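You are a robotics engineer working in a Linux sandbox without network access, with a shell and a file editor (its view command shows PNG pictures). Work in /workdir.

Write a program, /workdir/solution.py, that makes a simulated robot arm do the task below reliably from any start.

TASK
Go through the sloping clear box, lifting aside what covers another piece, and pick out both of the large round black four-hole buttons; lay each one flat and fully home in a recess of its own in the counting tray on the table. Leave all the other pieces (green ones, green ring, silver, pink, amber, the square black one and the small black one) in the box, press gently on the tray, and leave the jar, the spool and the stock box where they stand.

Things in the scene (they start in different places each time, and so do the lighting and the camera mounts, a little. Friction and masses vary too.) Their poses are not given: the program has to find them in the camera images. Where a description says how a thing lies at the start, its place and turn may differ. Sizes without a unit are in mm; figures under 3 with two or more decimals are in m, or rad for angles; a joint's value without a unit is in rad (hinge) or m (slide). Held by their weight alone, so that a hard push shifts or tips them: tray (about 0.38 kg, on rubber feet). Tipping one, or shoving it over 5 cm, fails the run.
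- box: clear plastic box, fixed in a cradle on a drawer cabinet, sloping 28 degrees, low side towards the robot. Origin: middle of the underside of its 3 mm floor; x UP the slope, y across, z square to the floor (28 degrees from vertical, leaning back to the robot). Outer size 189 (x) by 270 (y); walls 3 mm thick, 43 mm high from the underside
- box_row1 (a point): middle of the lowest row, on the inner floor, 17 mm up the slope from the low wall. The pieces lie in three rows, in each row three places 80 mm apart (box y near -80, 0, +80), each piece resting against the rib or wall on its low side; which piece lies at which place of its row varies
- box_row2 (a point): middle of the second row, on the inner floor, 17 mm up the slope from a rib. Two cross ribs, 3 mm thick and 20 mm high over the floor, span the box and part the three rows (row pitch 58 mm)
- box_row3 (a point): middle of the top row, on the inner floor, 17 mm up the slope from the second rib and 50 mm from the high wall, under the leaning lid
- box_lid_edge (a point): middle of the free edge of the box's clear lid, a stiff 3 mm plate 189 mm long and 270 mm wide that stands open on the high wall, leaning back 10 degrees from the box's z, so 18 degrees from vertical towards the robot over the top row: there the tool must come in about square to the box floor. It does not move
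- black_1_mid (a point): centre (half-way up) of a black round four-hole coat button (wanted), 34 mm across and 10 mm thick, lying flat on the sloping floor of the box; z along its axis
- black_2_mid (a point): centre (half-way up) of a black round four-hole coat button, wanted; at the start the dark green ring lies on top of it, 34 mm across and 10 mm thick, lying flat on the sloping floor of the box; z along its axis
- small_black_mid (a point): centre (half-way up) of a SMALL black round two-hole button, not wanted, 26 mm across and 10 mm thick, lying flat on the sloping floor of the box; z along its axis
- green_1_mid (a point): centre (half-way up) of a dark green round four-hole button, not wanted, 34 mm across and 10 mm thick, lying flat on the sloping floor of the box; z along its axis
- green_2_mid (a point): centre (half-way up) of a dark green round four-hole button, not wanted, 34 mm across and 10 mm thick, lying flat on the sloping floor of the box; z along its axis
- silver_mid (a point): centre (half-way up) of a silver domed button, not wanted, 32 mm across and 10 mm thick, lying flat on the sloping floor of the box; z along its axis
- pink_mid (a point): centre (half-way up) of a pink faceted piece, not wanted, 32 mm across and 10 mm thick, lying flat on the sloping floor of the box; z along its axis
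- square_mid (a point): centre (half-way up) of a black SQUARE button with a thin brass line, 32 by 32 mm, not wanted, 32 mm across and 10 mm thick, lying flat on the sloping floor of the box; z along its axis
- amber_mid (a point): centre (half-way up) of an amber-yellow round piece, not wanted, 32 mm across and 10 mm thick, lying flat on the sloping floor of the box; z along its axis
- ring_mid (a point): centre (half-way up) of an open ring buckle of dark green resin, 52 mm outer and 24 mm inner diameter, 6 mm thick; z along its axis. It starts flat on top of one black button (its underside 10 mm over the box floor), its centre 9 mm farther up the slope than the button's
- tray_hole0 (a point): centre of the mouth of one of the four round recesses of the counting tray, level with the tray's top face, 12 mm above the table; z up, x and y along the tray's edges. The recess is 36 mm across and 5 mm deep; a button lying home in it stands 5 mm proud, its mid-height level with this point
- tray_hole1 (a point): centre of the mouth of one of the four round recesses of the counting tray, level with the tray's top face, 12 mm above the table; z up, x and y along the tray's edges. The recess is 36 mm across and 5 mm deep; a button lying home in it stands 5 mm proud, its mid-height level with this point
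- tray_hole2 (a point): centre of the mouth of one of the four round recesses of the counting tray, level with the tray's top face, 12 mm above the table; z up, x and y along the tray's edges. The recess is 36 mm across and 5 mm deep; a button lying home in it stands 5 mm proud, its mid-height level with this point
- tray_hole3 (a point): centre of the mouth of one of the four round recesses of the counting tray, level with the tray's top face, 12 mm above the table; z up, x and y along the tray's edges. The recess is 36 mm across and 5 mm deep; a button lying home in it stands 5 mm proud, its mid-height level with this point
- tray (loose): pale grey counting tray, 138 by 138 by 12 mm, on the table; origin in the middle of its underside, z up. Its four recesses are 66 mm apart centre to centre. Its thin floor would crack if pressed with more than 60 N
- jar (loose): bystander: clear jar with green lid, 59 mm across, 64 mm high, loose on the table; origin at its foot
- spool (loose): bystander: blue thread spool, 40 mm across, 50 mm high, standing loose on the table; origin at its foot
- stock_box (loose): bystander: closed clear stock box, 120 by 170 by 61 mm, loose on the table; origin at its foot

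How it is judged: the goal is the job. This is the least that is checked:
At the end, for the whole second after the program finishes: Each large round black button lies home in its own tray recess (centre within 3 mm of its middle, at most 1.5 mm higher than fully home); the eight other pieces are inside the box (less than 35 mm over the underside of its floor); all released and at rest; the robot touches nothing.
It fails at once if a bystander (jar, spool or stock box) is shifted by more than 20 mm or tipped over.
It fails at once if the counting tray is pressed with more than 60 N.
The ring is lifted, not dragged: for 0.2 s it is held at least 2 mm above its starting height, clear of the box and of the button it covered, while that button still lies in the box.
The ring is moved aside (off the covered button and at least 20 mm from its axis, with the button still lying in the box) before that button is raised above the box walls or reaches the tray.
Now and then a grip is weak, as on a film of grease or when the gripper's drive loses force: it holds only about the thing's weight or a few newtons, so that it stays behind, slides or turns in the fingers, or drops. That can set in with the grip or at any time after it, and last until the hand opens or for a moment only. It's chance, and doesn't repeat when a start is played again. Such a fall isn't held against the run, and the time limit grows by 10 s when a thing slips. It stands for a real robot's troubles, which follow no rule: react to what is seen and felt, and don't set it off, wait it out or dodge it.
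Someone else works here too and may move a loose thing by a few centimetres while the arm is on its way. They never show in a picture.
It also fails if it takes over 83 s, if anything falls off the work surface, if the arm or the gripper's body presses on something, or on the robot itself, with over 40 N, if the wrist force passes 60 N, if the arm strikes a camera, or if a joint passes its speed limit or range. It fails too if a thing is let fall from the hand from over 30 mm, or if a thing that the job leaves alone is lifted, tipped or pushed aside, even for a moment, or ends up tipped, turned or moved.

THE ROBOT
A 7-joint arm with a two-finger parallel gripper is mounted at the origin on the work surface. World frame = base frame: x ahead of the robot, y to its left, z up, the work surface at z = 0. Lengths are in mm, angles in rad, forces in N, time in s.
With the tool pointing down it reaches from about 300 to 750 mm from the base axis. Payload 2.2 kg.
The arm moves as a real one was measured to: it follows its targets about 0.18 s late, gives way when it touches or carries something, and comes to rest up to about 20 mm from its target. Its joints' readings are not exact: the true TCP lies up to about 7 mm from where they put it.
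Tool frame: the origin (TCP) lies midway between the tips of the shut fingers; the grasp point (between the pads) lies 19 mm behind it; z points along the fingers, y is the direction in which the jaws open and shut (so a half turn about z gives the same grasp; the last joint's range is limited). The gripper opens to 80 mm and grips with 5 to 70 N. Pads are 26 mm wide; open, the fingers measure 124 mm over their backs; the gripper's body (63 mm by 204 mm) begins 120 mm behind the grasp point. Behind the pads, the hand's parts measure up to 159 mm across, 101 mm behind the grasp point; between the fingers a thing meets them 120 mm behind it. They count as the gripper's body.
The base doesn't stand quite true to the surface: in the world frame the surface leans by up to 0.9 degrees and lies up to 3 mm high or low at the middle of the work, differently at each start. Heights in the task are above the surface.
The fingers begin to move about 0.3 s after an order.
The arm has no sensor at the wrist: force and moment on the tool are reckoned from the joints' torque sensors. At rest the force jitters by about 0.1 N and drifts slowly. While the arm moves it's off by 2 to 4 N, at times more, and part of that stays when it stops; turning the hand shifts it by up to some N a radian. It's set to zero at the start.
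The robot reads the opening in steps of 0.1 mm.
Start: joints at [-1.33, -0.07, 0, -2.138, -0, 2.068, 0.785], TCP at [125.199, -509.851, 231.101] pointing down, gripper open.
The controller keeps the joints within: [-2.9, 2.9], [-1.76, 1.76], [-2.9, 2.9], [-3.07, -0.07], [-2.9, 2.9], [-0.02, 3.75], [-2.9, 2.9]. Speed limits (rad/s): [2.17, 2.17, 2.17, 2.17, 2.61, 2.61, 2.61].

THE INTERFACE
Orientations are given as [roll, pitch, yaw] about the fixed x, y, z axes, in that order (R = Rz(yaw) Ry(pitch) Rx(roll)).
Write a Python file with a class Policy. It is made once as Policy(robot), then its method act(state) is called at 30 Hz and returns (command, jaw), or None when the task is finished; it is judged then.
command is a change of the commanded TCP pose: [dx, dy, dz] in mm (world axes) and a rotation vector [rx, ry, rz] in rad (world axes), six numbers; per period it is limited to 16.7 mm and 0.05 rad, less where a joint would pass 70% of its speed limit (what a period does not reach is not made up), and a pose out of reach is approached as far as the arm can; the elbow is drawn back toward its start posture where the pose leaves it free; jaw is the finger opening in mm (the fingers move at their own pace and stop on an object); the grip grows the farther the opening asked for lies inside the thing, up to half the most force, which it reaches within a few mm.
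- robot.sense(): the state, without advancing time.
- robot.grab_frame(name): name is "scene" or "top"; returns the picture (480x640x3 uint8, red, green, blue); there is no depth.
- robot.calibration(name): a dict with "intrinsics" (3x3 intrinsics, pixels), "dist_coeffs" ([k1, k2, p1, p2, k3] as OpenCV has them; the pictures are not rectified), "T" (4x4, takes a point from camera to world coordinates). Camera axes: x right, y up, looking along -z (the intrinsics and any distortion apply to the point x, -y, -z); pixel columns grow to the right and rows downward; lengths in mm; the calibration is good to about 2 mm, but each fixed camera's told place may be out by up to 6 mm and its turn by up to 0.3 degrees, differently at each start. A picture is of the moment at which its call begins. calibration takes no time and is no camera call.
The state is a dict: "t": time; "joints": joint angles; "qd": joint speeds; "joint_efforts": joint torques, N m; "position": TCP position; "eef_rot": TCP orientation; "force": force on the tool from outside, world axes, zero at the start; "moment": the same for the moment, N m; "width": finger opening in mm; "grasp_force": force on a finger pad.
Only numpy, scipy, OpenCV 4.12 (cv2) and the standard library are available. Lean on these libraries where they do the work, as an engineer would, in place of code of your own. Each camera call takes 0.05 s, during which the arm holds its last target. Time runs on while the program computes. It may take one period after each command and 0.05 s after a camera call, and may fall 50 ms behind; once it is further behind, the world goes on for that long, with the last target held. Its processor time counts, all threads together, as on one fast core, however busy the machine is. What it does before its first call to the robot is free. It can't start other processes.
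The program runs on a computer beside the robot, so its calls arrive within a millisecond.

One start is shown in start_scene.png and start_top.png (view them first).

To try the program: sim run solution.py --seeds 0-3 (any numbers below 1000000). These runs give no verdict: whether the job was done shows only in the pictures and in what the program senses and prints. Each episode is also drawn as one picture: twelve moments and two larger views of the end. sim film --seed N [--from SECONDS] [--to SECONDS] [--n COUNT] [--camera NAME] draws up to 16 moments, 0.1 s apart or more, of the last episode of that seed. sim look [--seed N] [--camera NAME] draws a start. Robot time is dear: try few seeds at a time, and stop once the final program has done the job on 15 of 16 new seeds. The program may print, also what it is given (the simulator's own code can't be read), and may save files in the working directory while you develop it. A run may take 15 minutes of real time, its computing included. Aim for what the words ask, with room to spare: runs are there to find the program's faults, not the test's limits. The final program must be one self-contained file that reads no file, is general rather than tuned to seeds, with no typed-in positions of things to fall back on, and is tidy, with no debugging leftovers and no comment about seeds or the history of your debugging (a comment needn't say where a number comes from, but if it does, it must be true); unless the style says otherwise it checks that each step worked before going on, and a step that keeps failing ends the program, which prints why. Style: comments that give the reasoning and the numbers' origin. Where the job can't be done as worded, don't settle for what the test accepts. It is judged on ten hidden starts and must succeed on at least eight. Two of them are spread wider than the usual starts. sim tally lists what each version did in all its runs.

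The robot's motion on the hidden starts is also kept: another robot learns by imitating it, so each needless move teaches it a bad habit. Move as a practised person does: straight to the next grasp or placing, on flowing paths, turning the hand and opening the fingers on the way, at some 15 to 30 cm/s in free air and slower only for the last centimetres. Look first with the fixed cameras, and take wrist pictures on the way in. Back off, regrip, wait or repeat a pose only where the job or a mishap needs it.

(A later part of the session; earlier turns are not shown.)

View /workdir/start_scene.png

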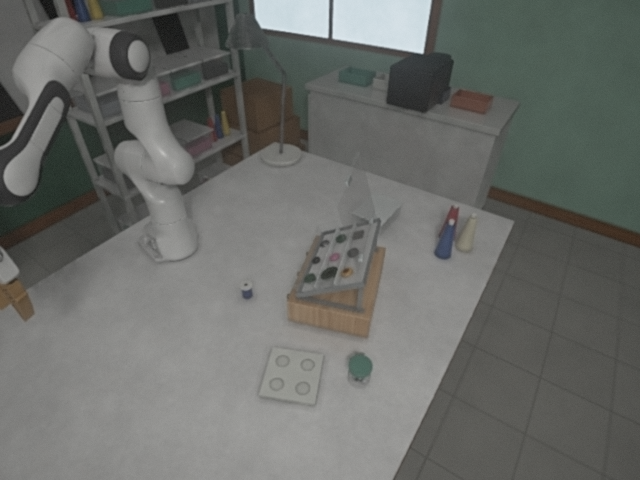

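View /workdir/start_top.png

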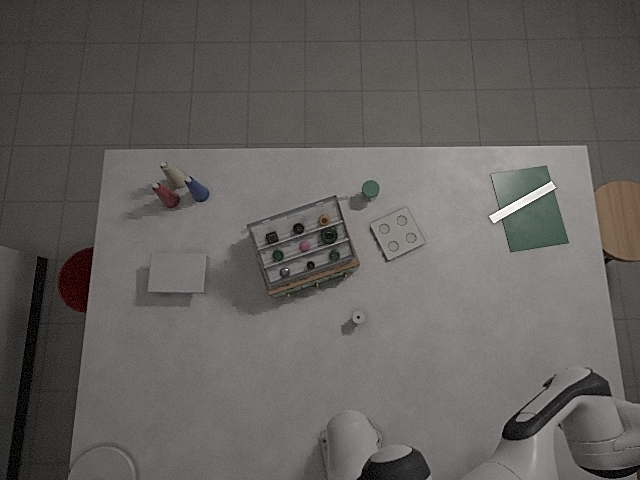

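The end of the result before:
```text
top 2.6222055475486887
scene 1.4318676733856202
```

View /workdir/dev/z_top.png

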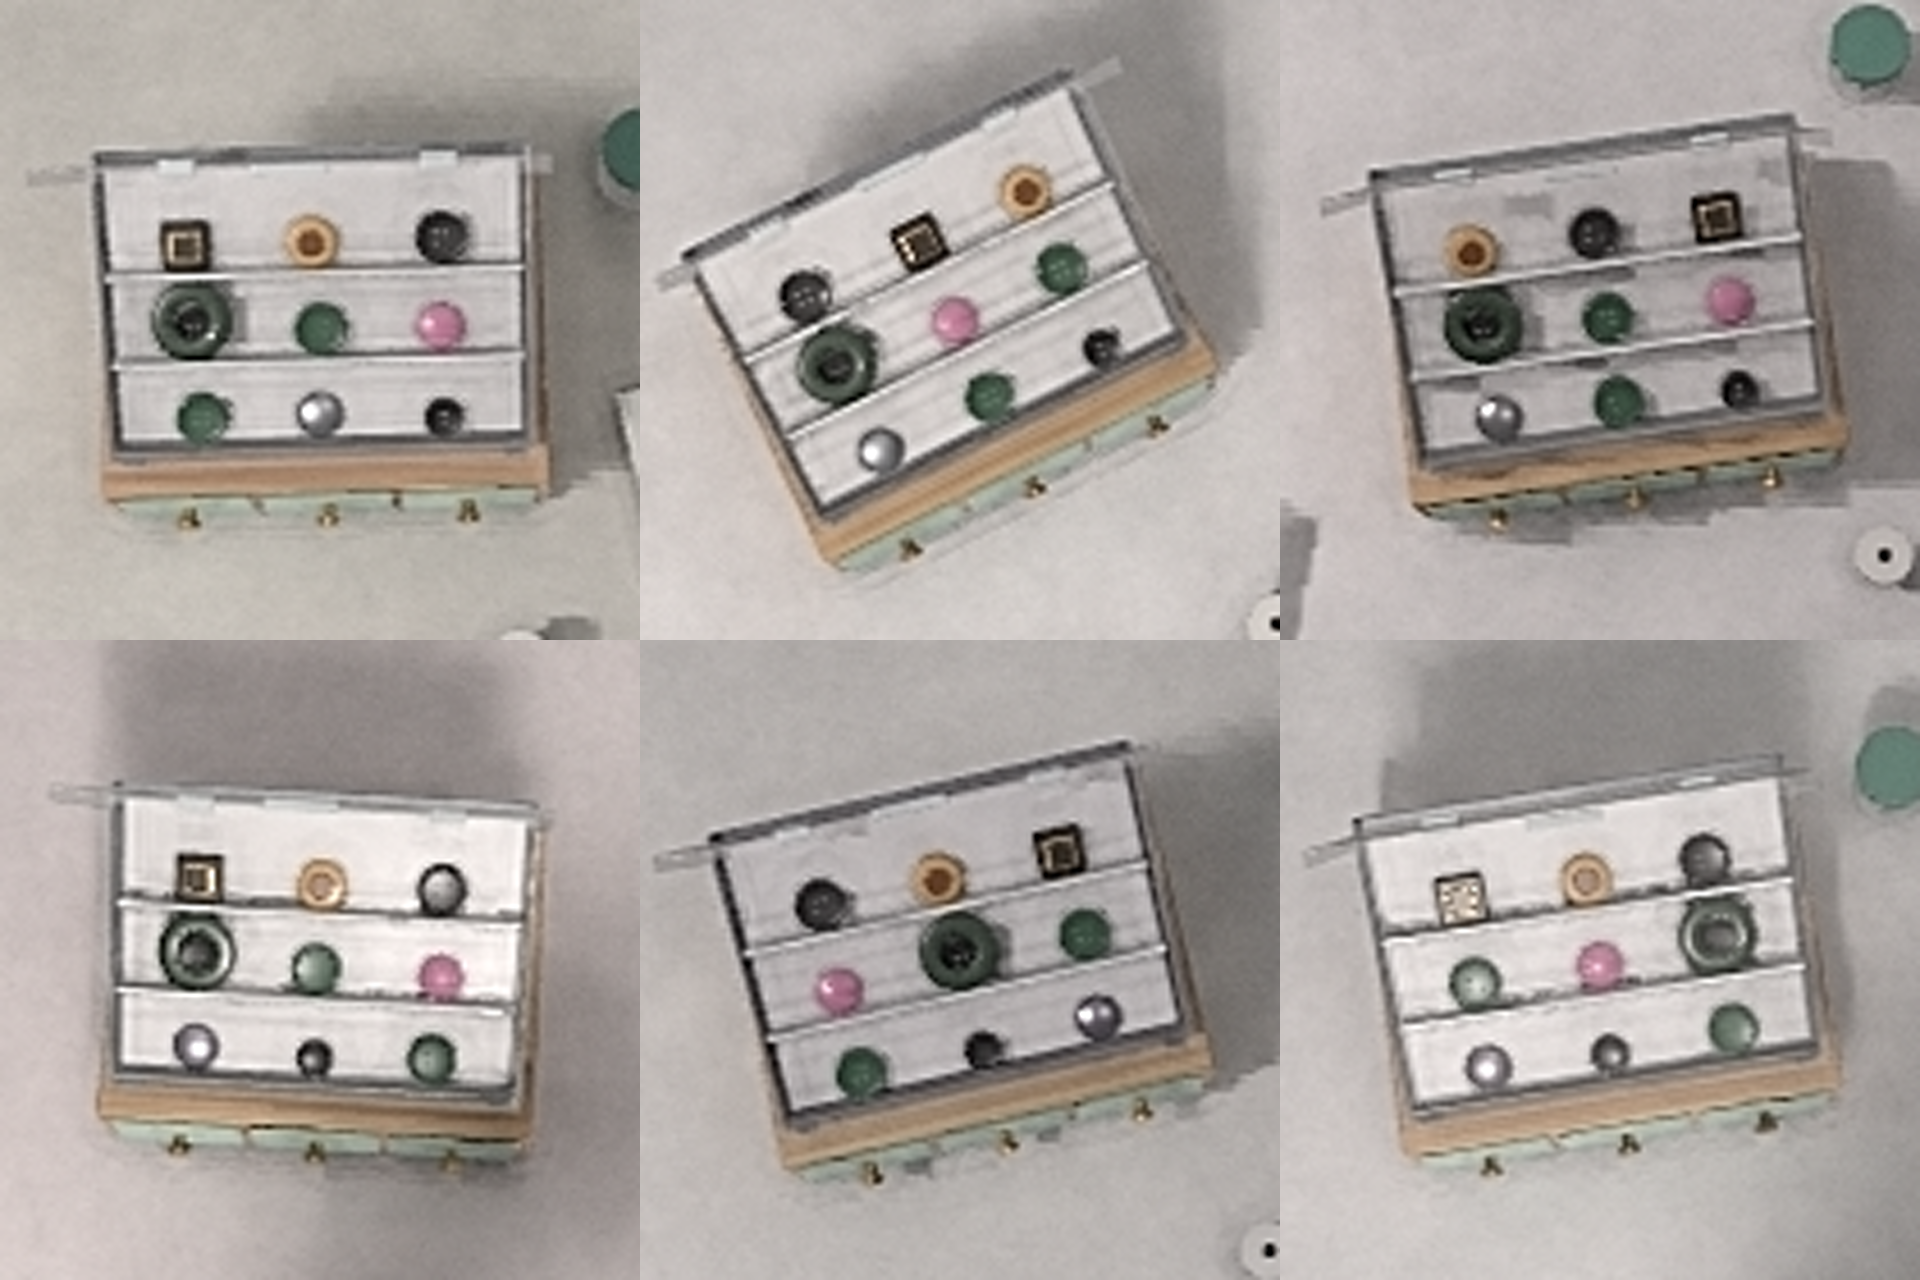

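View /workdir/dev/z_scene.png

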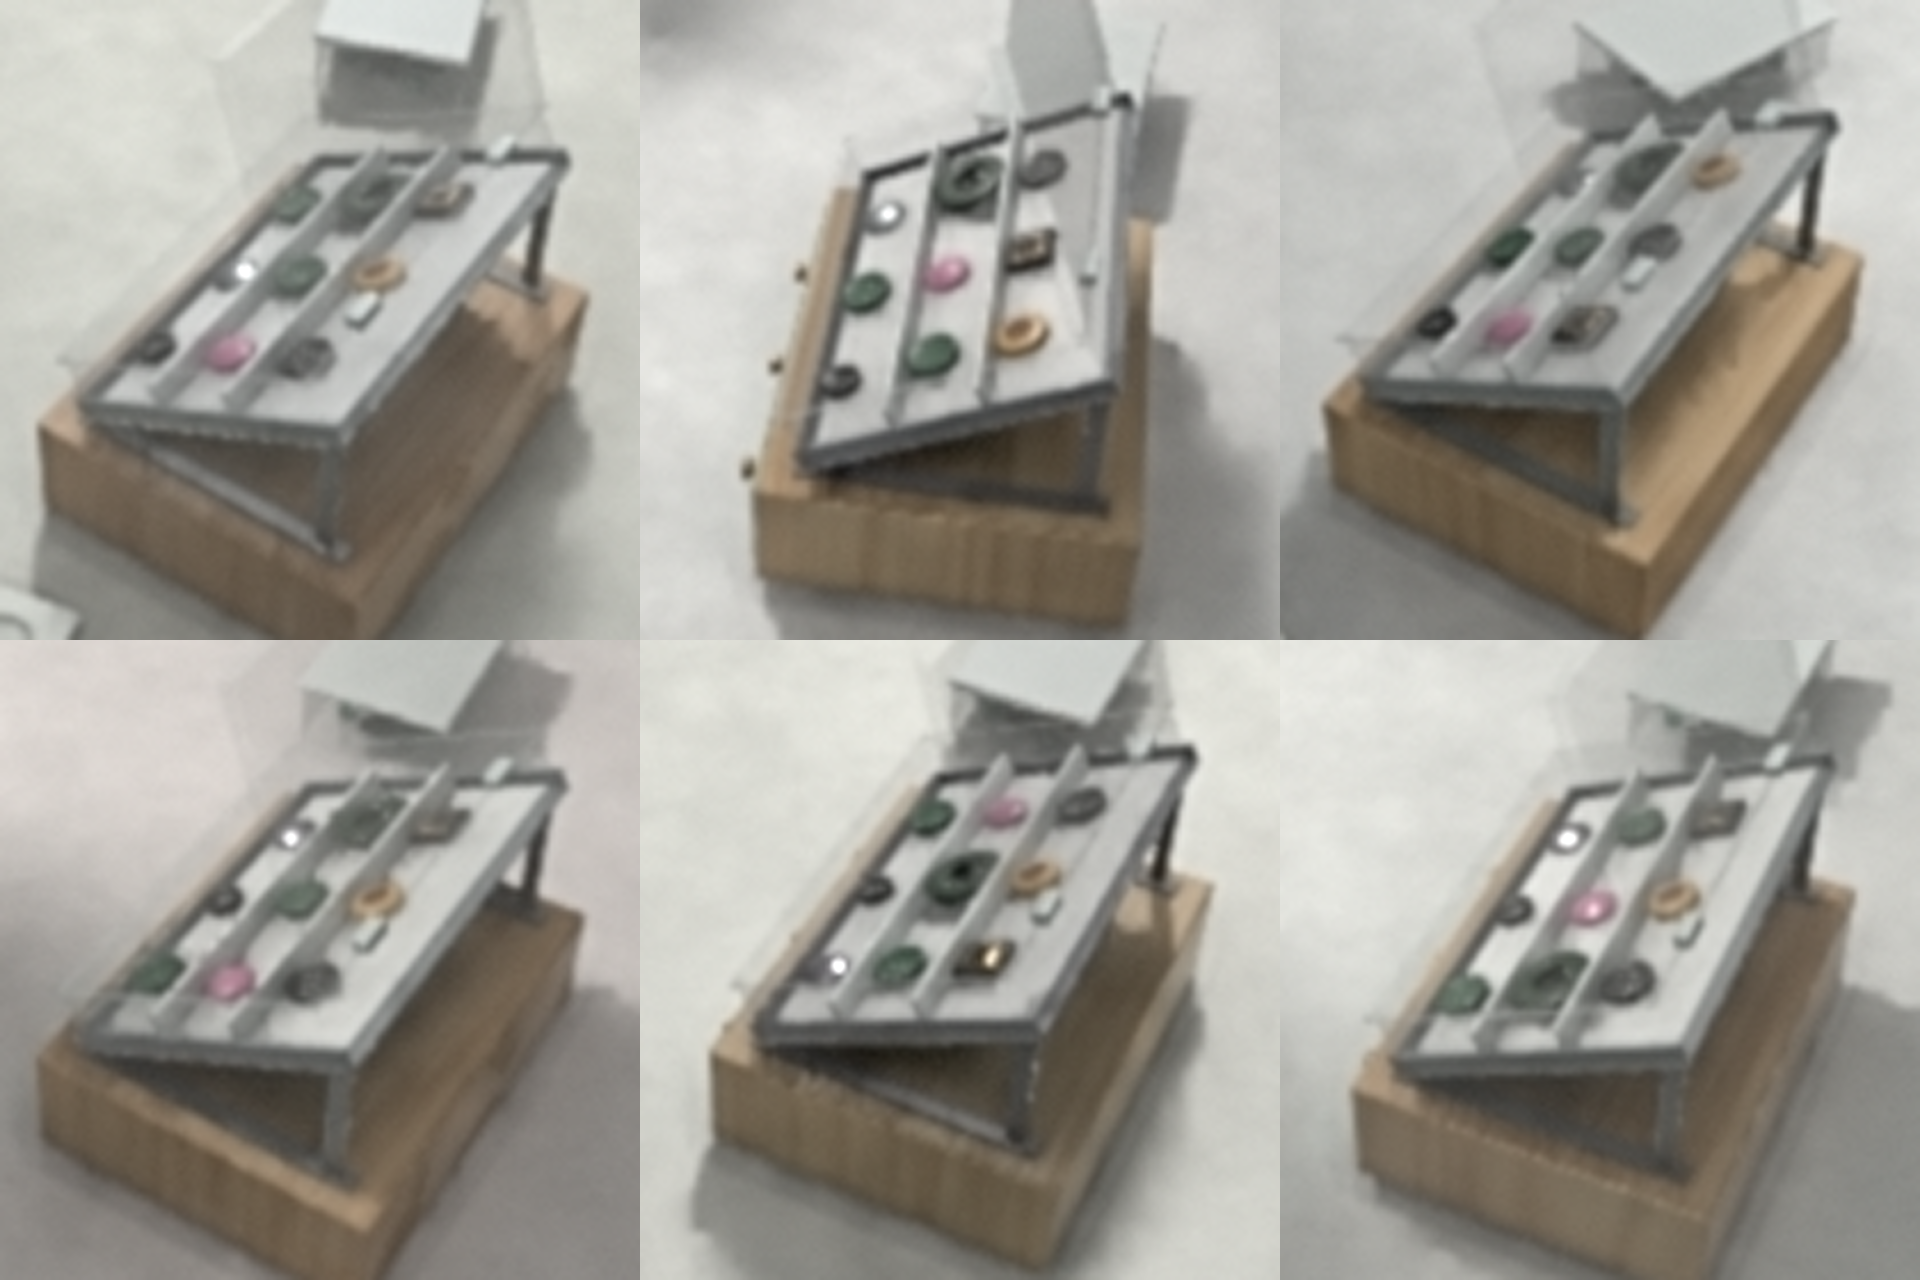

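```bash
cd /workdir; cat > dev/exp1.py <<'E'
import numpy as np, cv2, pickle
from scipy.spatial.transform import Rotation as Ro
def down(yaw,tilt=0): return Ro.from_euler('z',yaw)*Ro.from_euler('y',-tilt)*Ro.from_euler('x',np.pi)
class Policy:
    def __init__(s, robot):
        s.r=robot; s.st=robot.sense(); s.p=s.st['position'].copy(); s.R=Ro.from_euler('xyz',s.st['eef_rot']); s.jaw=80
        s.log=[]; s.pics=[]; s.g=s.run()
    def step(s,p,R):
        c=np.r_[p-s.p,(R*s.R.inv()).as_rotvec()]; s.p=np.array(p,float); s.R=R
        yield c
    def move(s,p,R,T,hold=0):
        p0,R0=s.p,s.R; rv=(R*R0.inv()).as_rotvec(); n=max(1,int(T*30))
        for i in range(1,n+1):
            u=i/n; u=u**3*(10-15*u+6*u*u)
            yield from s.step(p0+u*(np.array(p)-p0),Ro.from_rotvec(rv*u)*R0)
        for i in range(int(hold*30)): yield from s.step(s.p,s.R)
    def pic(s):
        s.pics.append(dict(st=s.r.sense(),scene=[s.r.grab_frame('scene') for _ in range(2)],top=[s.r.grab_frame('top') for _ in range(2)]))
    def run(s):
        s.pic()
        yield from s.move([480,-230,120],down(-.68),2.2,1.5); s.pic()
        yield from s.move([480,-230,50],down(-.68),.8,1.); s.pic()
        for d in ([1,0,0],[1,0,0],[-1,0,0],[-3,0,0],[0,1,0],[0,3,0],[0,-3,0],[0,0,-1],[0,0,-3],[0,0,3]):
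            yield from s.move(s.p+d,s.R,.1,.7)
        s.jaw=34
        yield from s.move(s.p+[20,0,0],s.R,1.5,.5); s.pic()
        yield from s.move([480,-230,300],down(-.68),1.2,.2)
        s.jaw=60
        yield from s.move([500,100,230],down(0,.489),2,1.); s.pic()
        yield from s.move([480,-230,400],down(-.3,.489),2,0)
        for roll,jaw in((0,60),(.6,60),(1.2,60),(-.6,60),(-.6,0)):
            s.jaw=jaw
            yield from s.move([810,-340,660],down(0.1,1.45)*Ro.from_euler('z',roll),3 if roll==0 else 1.7,1); s.pic()
        pickle.dump(dict(log=s.log,pics=s.pics,cal={n:s.r.calibration(n) for n in('scene','top')}),open('/workdir/data/exp1.pkl','wb'))
    def act(s,st):
        s.st=st; s.log.append(dict(st,cp=s.p,cR=s.R.as_rotvec(),jaw=s.jaw))
        c=next(s.g,None)
        return None if c is None else (c,s.jaw)
E
sim run dev/exp1.py --seeds 0; python3 -c "import matplotlib; print(matplotlib.__version__)"
```

```text
seed 0: ran (40.07 s, 0.07 s of it while the program computed)
  peaks (forces smoothed over 0.04 s; joint_speed as a share of its limit): {'wrist_N': 1.88, 'joint_speed': 0.57}
seed 0 drawn, picture: /workdir/pics/film_9_0.png
1 run
Traceback (most recent call last):
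  File "<string>", line 1, in <module>
    import matplotlib; print(matplotlib.__version__)
    ^^^^^^^^^^^^^^^^^
ModuleNotFoundError: No module named 'matplotlib'
```

```bash
cd /workdir; cat > dev/plot.py <<'E'
import numpy as np,cv2
COL=[(0,0,220),(0,150,0),(220,0,0),(0,0,0),(200,0,200),(0,160,220)]
def plot(t,panels,fn,W=1800,H=230):
    out=[]
    for name,Y in panels:
        Y=np.array(Y,float).reshape(len(t),-1); im=np.full((H,W,3),255,np.uint8)
        lo,hi=np.nanmin(Y),np.nanmax(Y); hi+=1e-6
        X=lambda a:(50+(a-t[0])/(t[-1]-t[0])*(W-60)); V=lambda a:(H-20-(a-lo)/(hi-lo)*(H-30))
        st=10**np.floor(np.log10((hi-lo)/2)); st*= 5 if (hi-lo)/st>15 else 2 if (hi-lo)/st>8 else 1
        for v in np.arange(np.ceil(lo/st)*st,hi,st):
            cv2.line(im,(50,int(V(v))),(W,int(V(v))),(220,)*3); cv2.putText(im,'%.4g'%round(v,6),(2,int(V(v))+4),0,.4,(0,0,0))
        for a in np.arange(np.ceil(t[0]),t[-1]):
            cv2.line(im,(int(X(a)),0),(int(X(a)),H-20),(220,)*3); cv2.putText(im,'%d'%a,(int(X(a))-6,H-5),0,.4,(0,0,0))
        for j in range(Y.shape[1]):
            cv2.polylines(im,[(np.c_[X(t),V(Y[:,j])]*16).astype(np.int32)],False,COL[j],1,cv2.LINE_AA,4)
        cv2.putText(im,name,(60,15),0,.55,(0,0,0)); out.append(im)
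    cv2.imwrite(fn,np.vstack(out))
E
cat > dev/a1.py <<'E'
import pickle,numpy as np,cv2
from plot import plot
from scipy.spatial.transform import Rotation as Ro
d=pickle.load(open('../data/exp1.pkl','rb'));L=d['log'];g=lambda k:np.array([l[k] for l in L])
t=g('t');e=g('position')-g('cp');re=(Ro.from_euler('xyz',g('eef_rot'))*Ro.from_rotvec(g('cR')).inv()).as_rotvec()
m=(t>5)&(t<17)
plot(t,[('cp',g('cp')),('err',np.clip(e,-25,25)),('roterr deg',np.clip(np.degrees(re),-4,4)),('F',g('force')),('w',np.c_[g('width'),g('jaw')])],'p1.png')
plot(t[m],[('xyz'[i],np.c_[g('cp')[m,i],np.clip(g('position')[m,i],0 if i==0 else -999,70 if i==2 else 999)]) for i in range(3)],'p2.png')
P=d['pics']
cv2.imwrite('f.png',np.vstack([np.hstack([np.mean(P[k]['scene'],0).astype(np.uint8) for k in r]) for r in((5,6,7),(8,9,3))])[...,::-1])
for p in P: print(p['st']['position'].round(1),p['st']['eef_rot'].round(3),p['st']['width'],p['st']['joints'].round(2))
E
cd dev; python3 a1.py
```

View /workdir/dev/p1.png

View /workdir/dev/p2.png

View /workdir/dev/f.png

```text
[ 125.  -509.2  229.9] [ 3.142e+00  3.000e-03 -1.330e+00] 80.46499999999999 [-1.33 -0.07  0.   -2.14  0.    2.07  0.79]
[ 472.7 -225.9  118. ] [-3.141  0.01  -0.67 ] 79.981 [-0.65  0.08  0.2  -2.27 -0.02  2.34  1.02]
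[ 477.3 -227.2   45.3] [-3.137  0.016 -0.667] 79.981 [-0.55  0.23  0.1  -2.28 -0.03  2.5   1.02]
[ 491.2 -228.6   47.8] [ 3.135e+00 -2.000e-03 -6.560e-01] 34.001000000000005 [-0.45  0.25  0.02 -2.25 -0.02  2.5   1.02]
[500.3 100.1 226.7] [ 3.137 -0.471  0.015] 60.016 [-0.01 -0.43  0.25 -2.7  -0.01  2.74  1.03]
[ 809.2 -336.3  652.8] [-2.967 -1.442 -0.065] 60.016 [-0.46  0.33 -0.09 -1.26  1.42  2.48 -0.63]
[ 809.6 -336.1  655.7] [-1.787 -0.975 -1.282] 60.016 [-0.66  0.34  0.18 -1.26  1.32  2.54 -0.05]
[ 809.9 -336.3  656. ] [-1.702 -0.383 -1.413] 60.016 [-0.74  0.34  0.29 -1.26  1.28  2.56  0.56]
[ 809.8 -336.3  656. ] [ 1.9   -1.173  1.376] 60.016 [-0.82  0.35  0.4  -1.26  1.22  2.58 -0.99]
[ 809.8 -336.3  656. ] [ 1.9   -1.172  1.376] 0.484 [-0.82  0.35  0.4  -1.26  1.22  2.58 -0.99]
```

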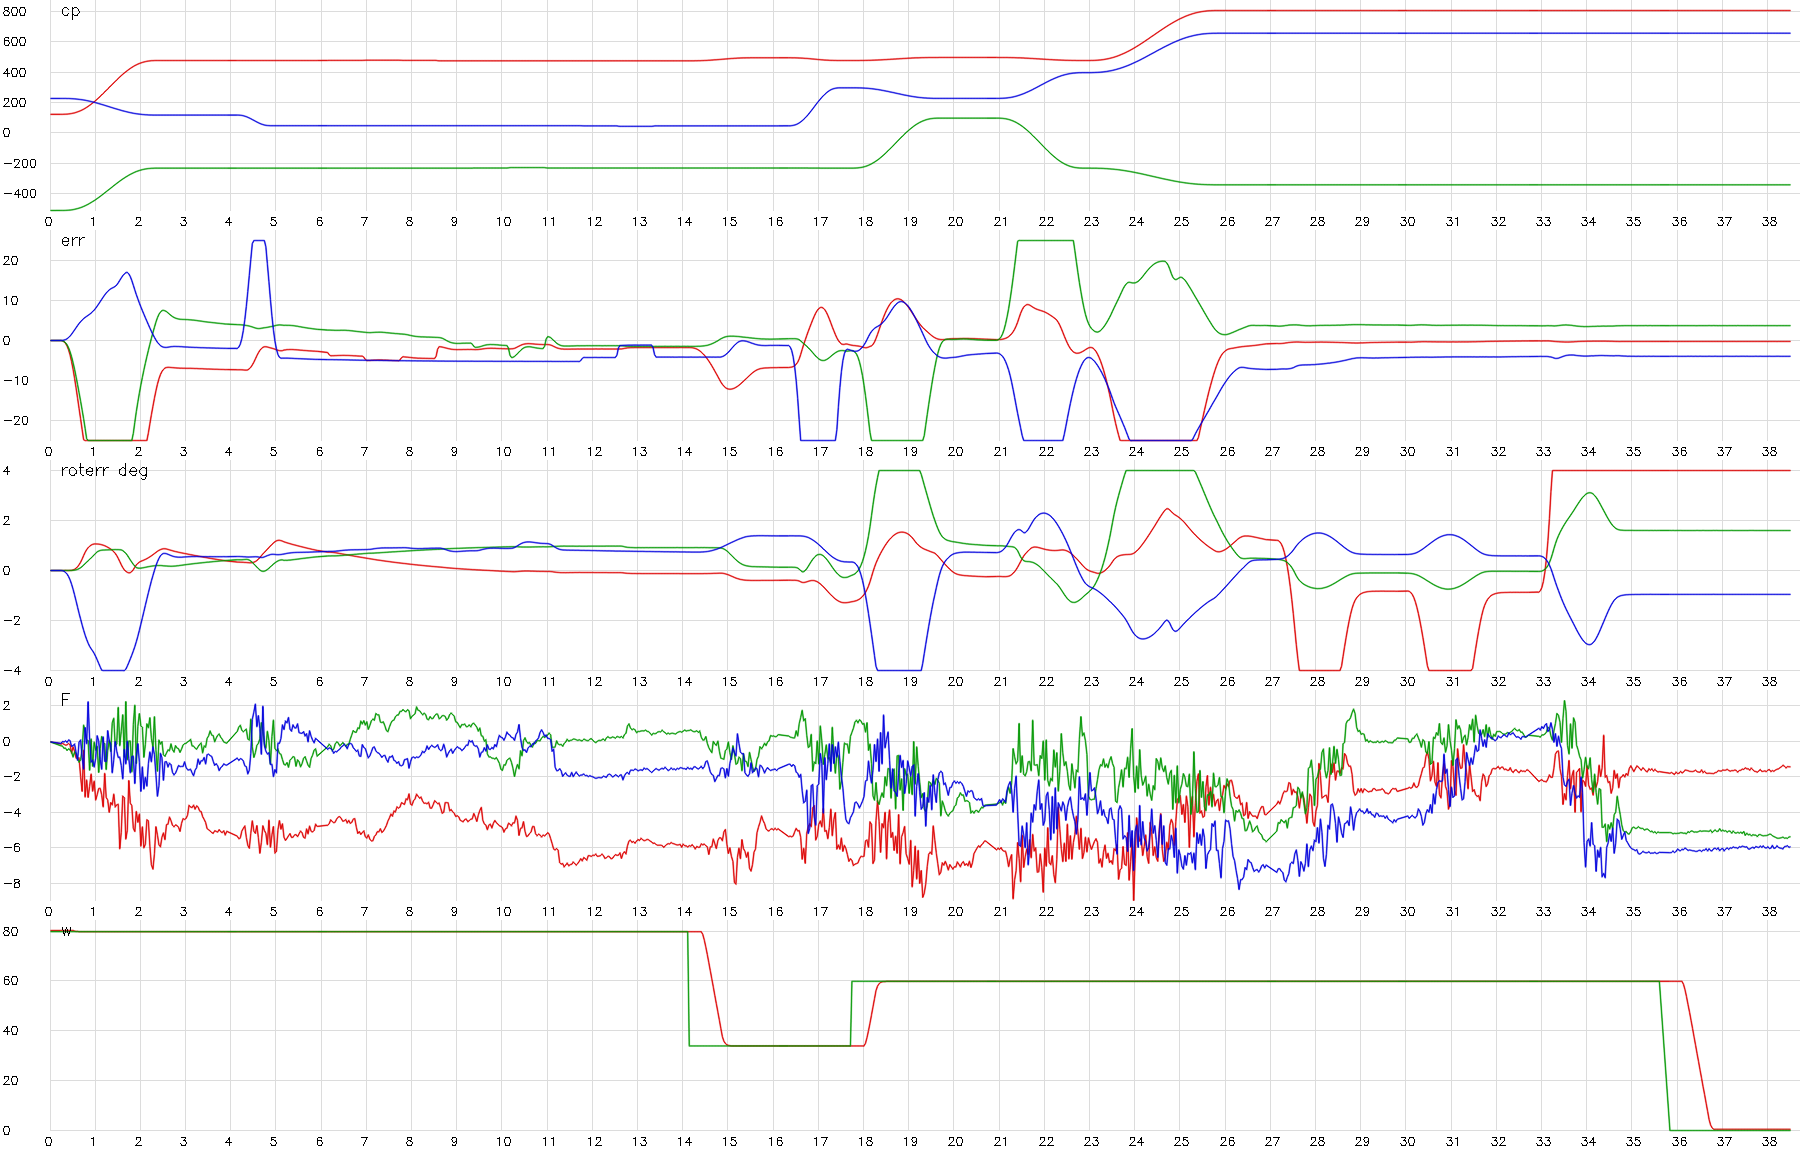

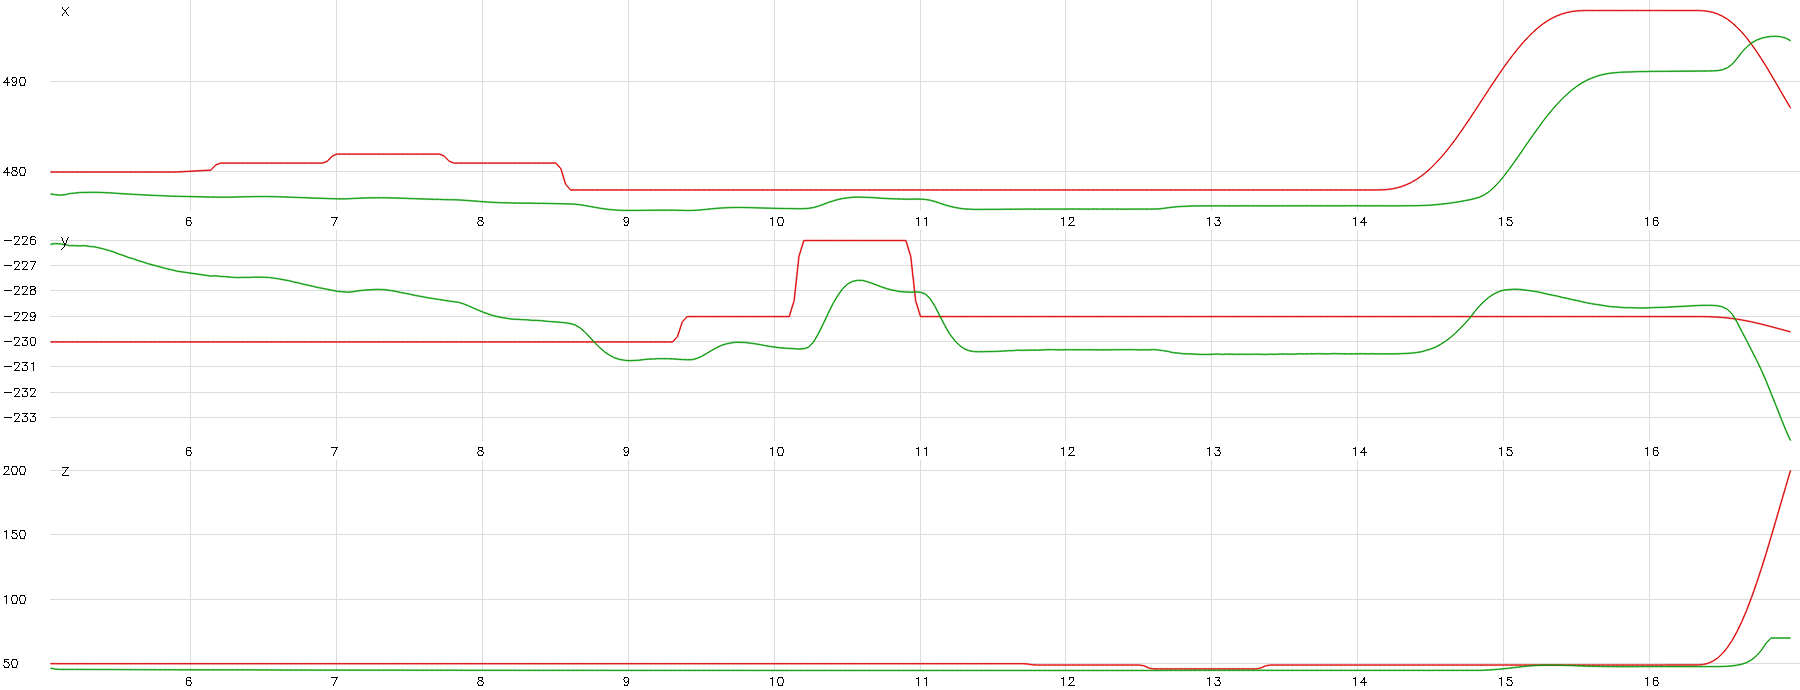

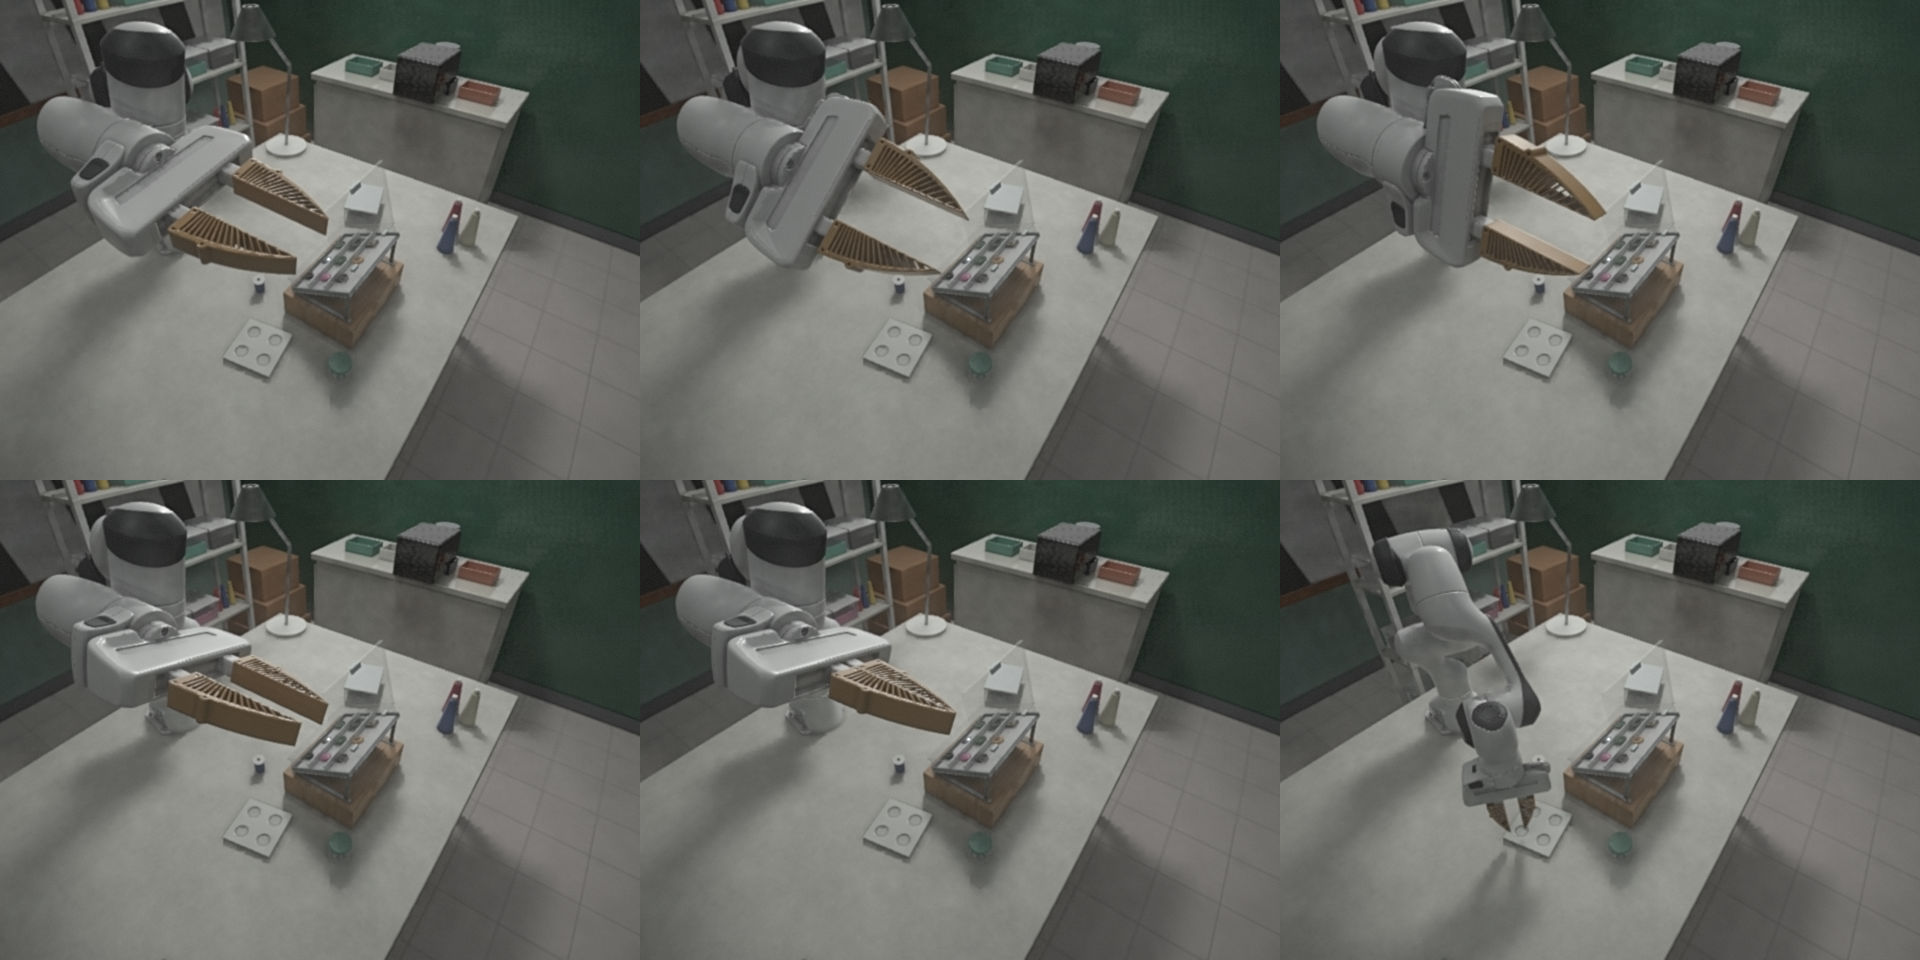

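```bash
cd /workdir/dev; cat > lib.py <<'E'
import pickle,numpy as np,cv2
from scipy.spatial.transform import Rotation as Ro
def proj(cal,P):
    P=np.atleast_2d(P).astype(float);T=np.linalg.inv(cal['T']);p=P@T[:3,:3].T+T[:3,3];p=p*[1,-1,-1]
    return cv2.projectPoints(p,np.zeros(3),np.zeros(3),cal['intrinsics'],cal['dist_coeffs'])[0][:,0]
def rect(cal,im,o,ex,ey,xs,ys):
    X,Y=np.meshgrid(xs,ys);P=o+X.reshape(-1,1)*ex+Y.reshape(-1,1)*ey
    uv=proj(cal,P).reshape(*X.shape,2).astype(np.float32)
    return cv2.remap(im,uv,None,cv2.INTER_CUBIC)
E
cat > a2.py <<'E'
from lib import *
d=pickle.load(open('../data/exp1.pkl','rb'));P=d['pics'];cal=d['cal']['scene']
out=[]
for k,mode in((6,'side'),(8,'back'),(7,'in')):
    st=P[k]['st'];R=Ro.from_euler('xyz',st['eef_rot']).as_matrix();p=st['position'];im=np.clip(np.mean(P[k]['scene'],0)*1.5,0,255).astype(np.uint8)
    print((cal['T'][:3,3]-p)@R)
    c=(cal['T'][:3,3]-p)@R
    zs=np.arange(-160,20,.2)
    if mode=='side': ys=np.arange(-80,80,.2); r=rect(cal,im,p+R[:,0]*12*np.sign(c[0]),R[:,2],R[:,1],zs,ys)
    else:
        ys=np.arange(-80,80,.2); s=np.sign(c[1])*(-1); r=rect(cal,im,p+R[:,1]*30*s,R[:,2],R[:,0],zs,ys)
    for z in range(-160,20,10): cv2.line(r,((z+160)*5,0),((z+160)*5,800),(0,0,255) if z else (255,0,0),1)
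    for y in range(-80,80,10): cv2.line(r,(0,(y+80)*5),(900,(y+80)*5),(0,0,255) if y else (255,0,0),1)
    out.append(r)
im=np.hstack([cv2.resize(np.clip(np.mean(P[4][n],0)*1.3,0,255).astype(np.uint8)[y:y+200,x:x+112],(450,800),interpolation=cv2.INTER_CUBIC) for n,x,y in(('top',240,170),('scene',260,110))])
cv2.imwrite('f.png',np.vstack([np.hstack(out[:2]),np.hstack([out[2],im])])[...,::-1])
E
python3 a2.py
```

View /workdir/dev/f.png

```text
[363.70274923  60.64187286 107.02975137]
[157.6805405  333.4558532  105.24245645]
[ 334.13957316 -155.11791893  106.73494174]
```

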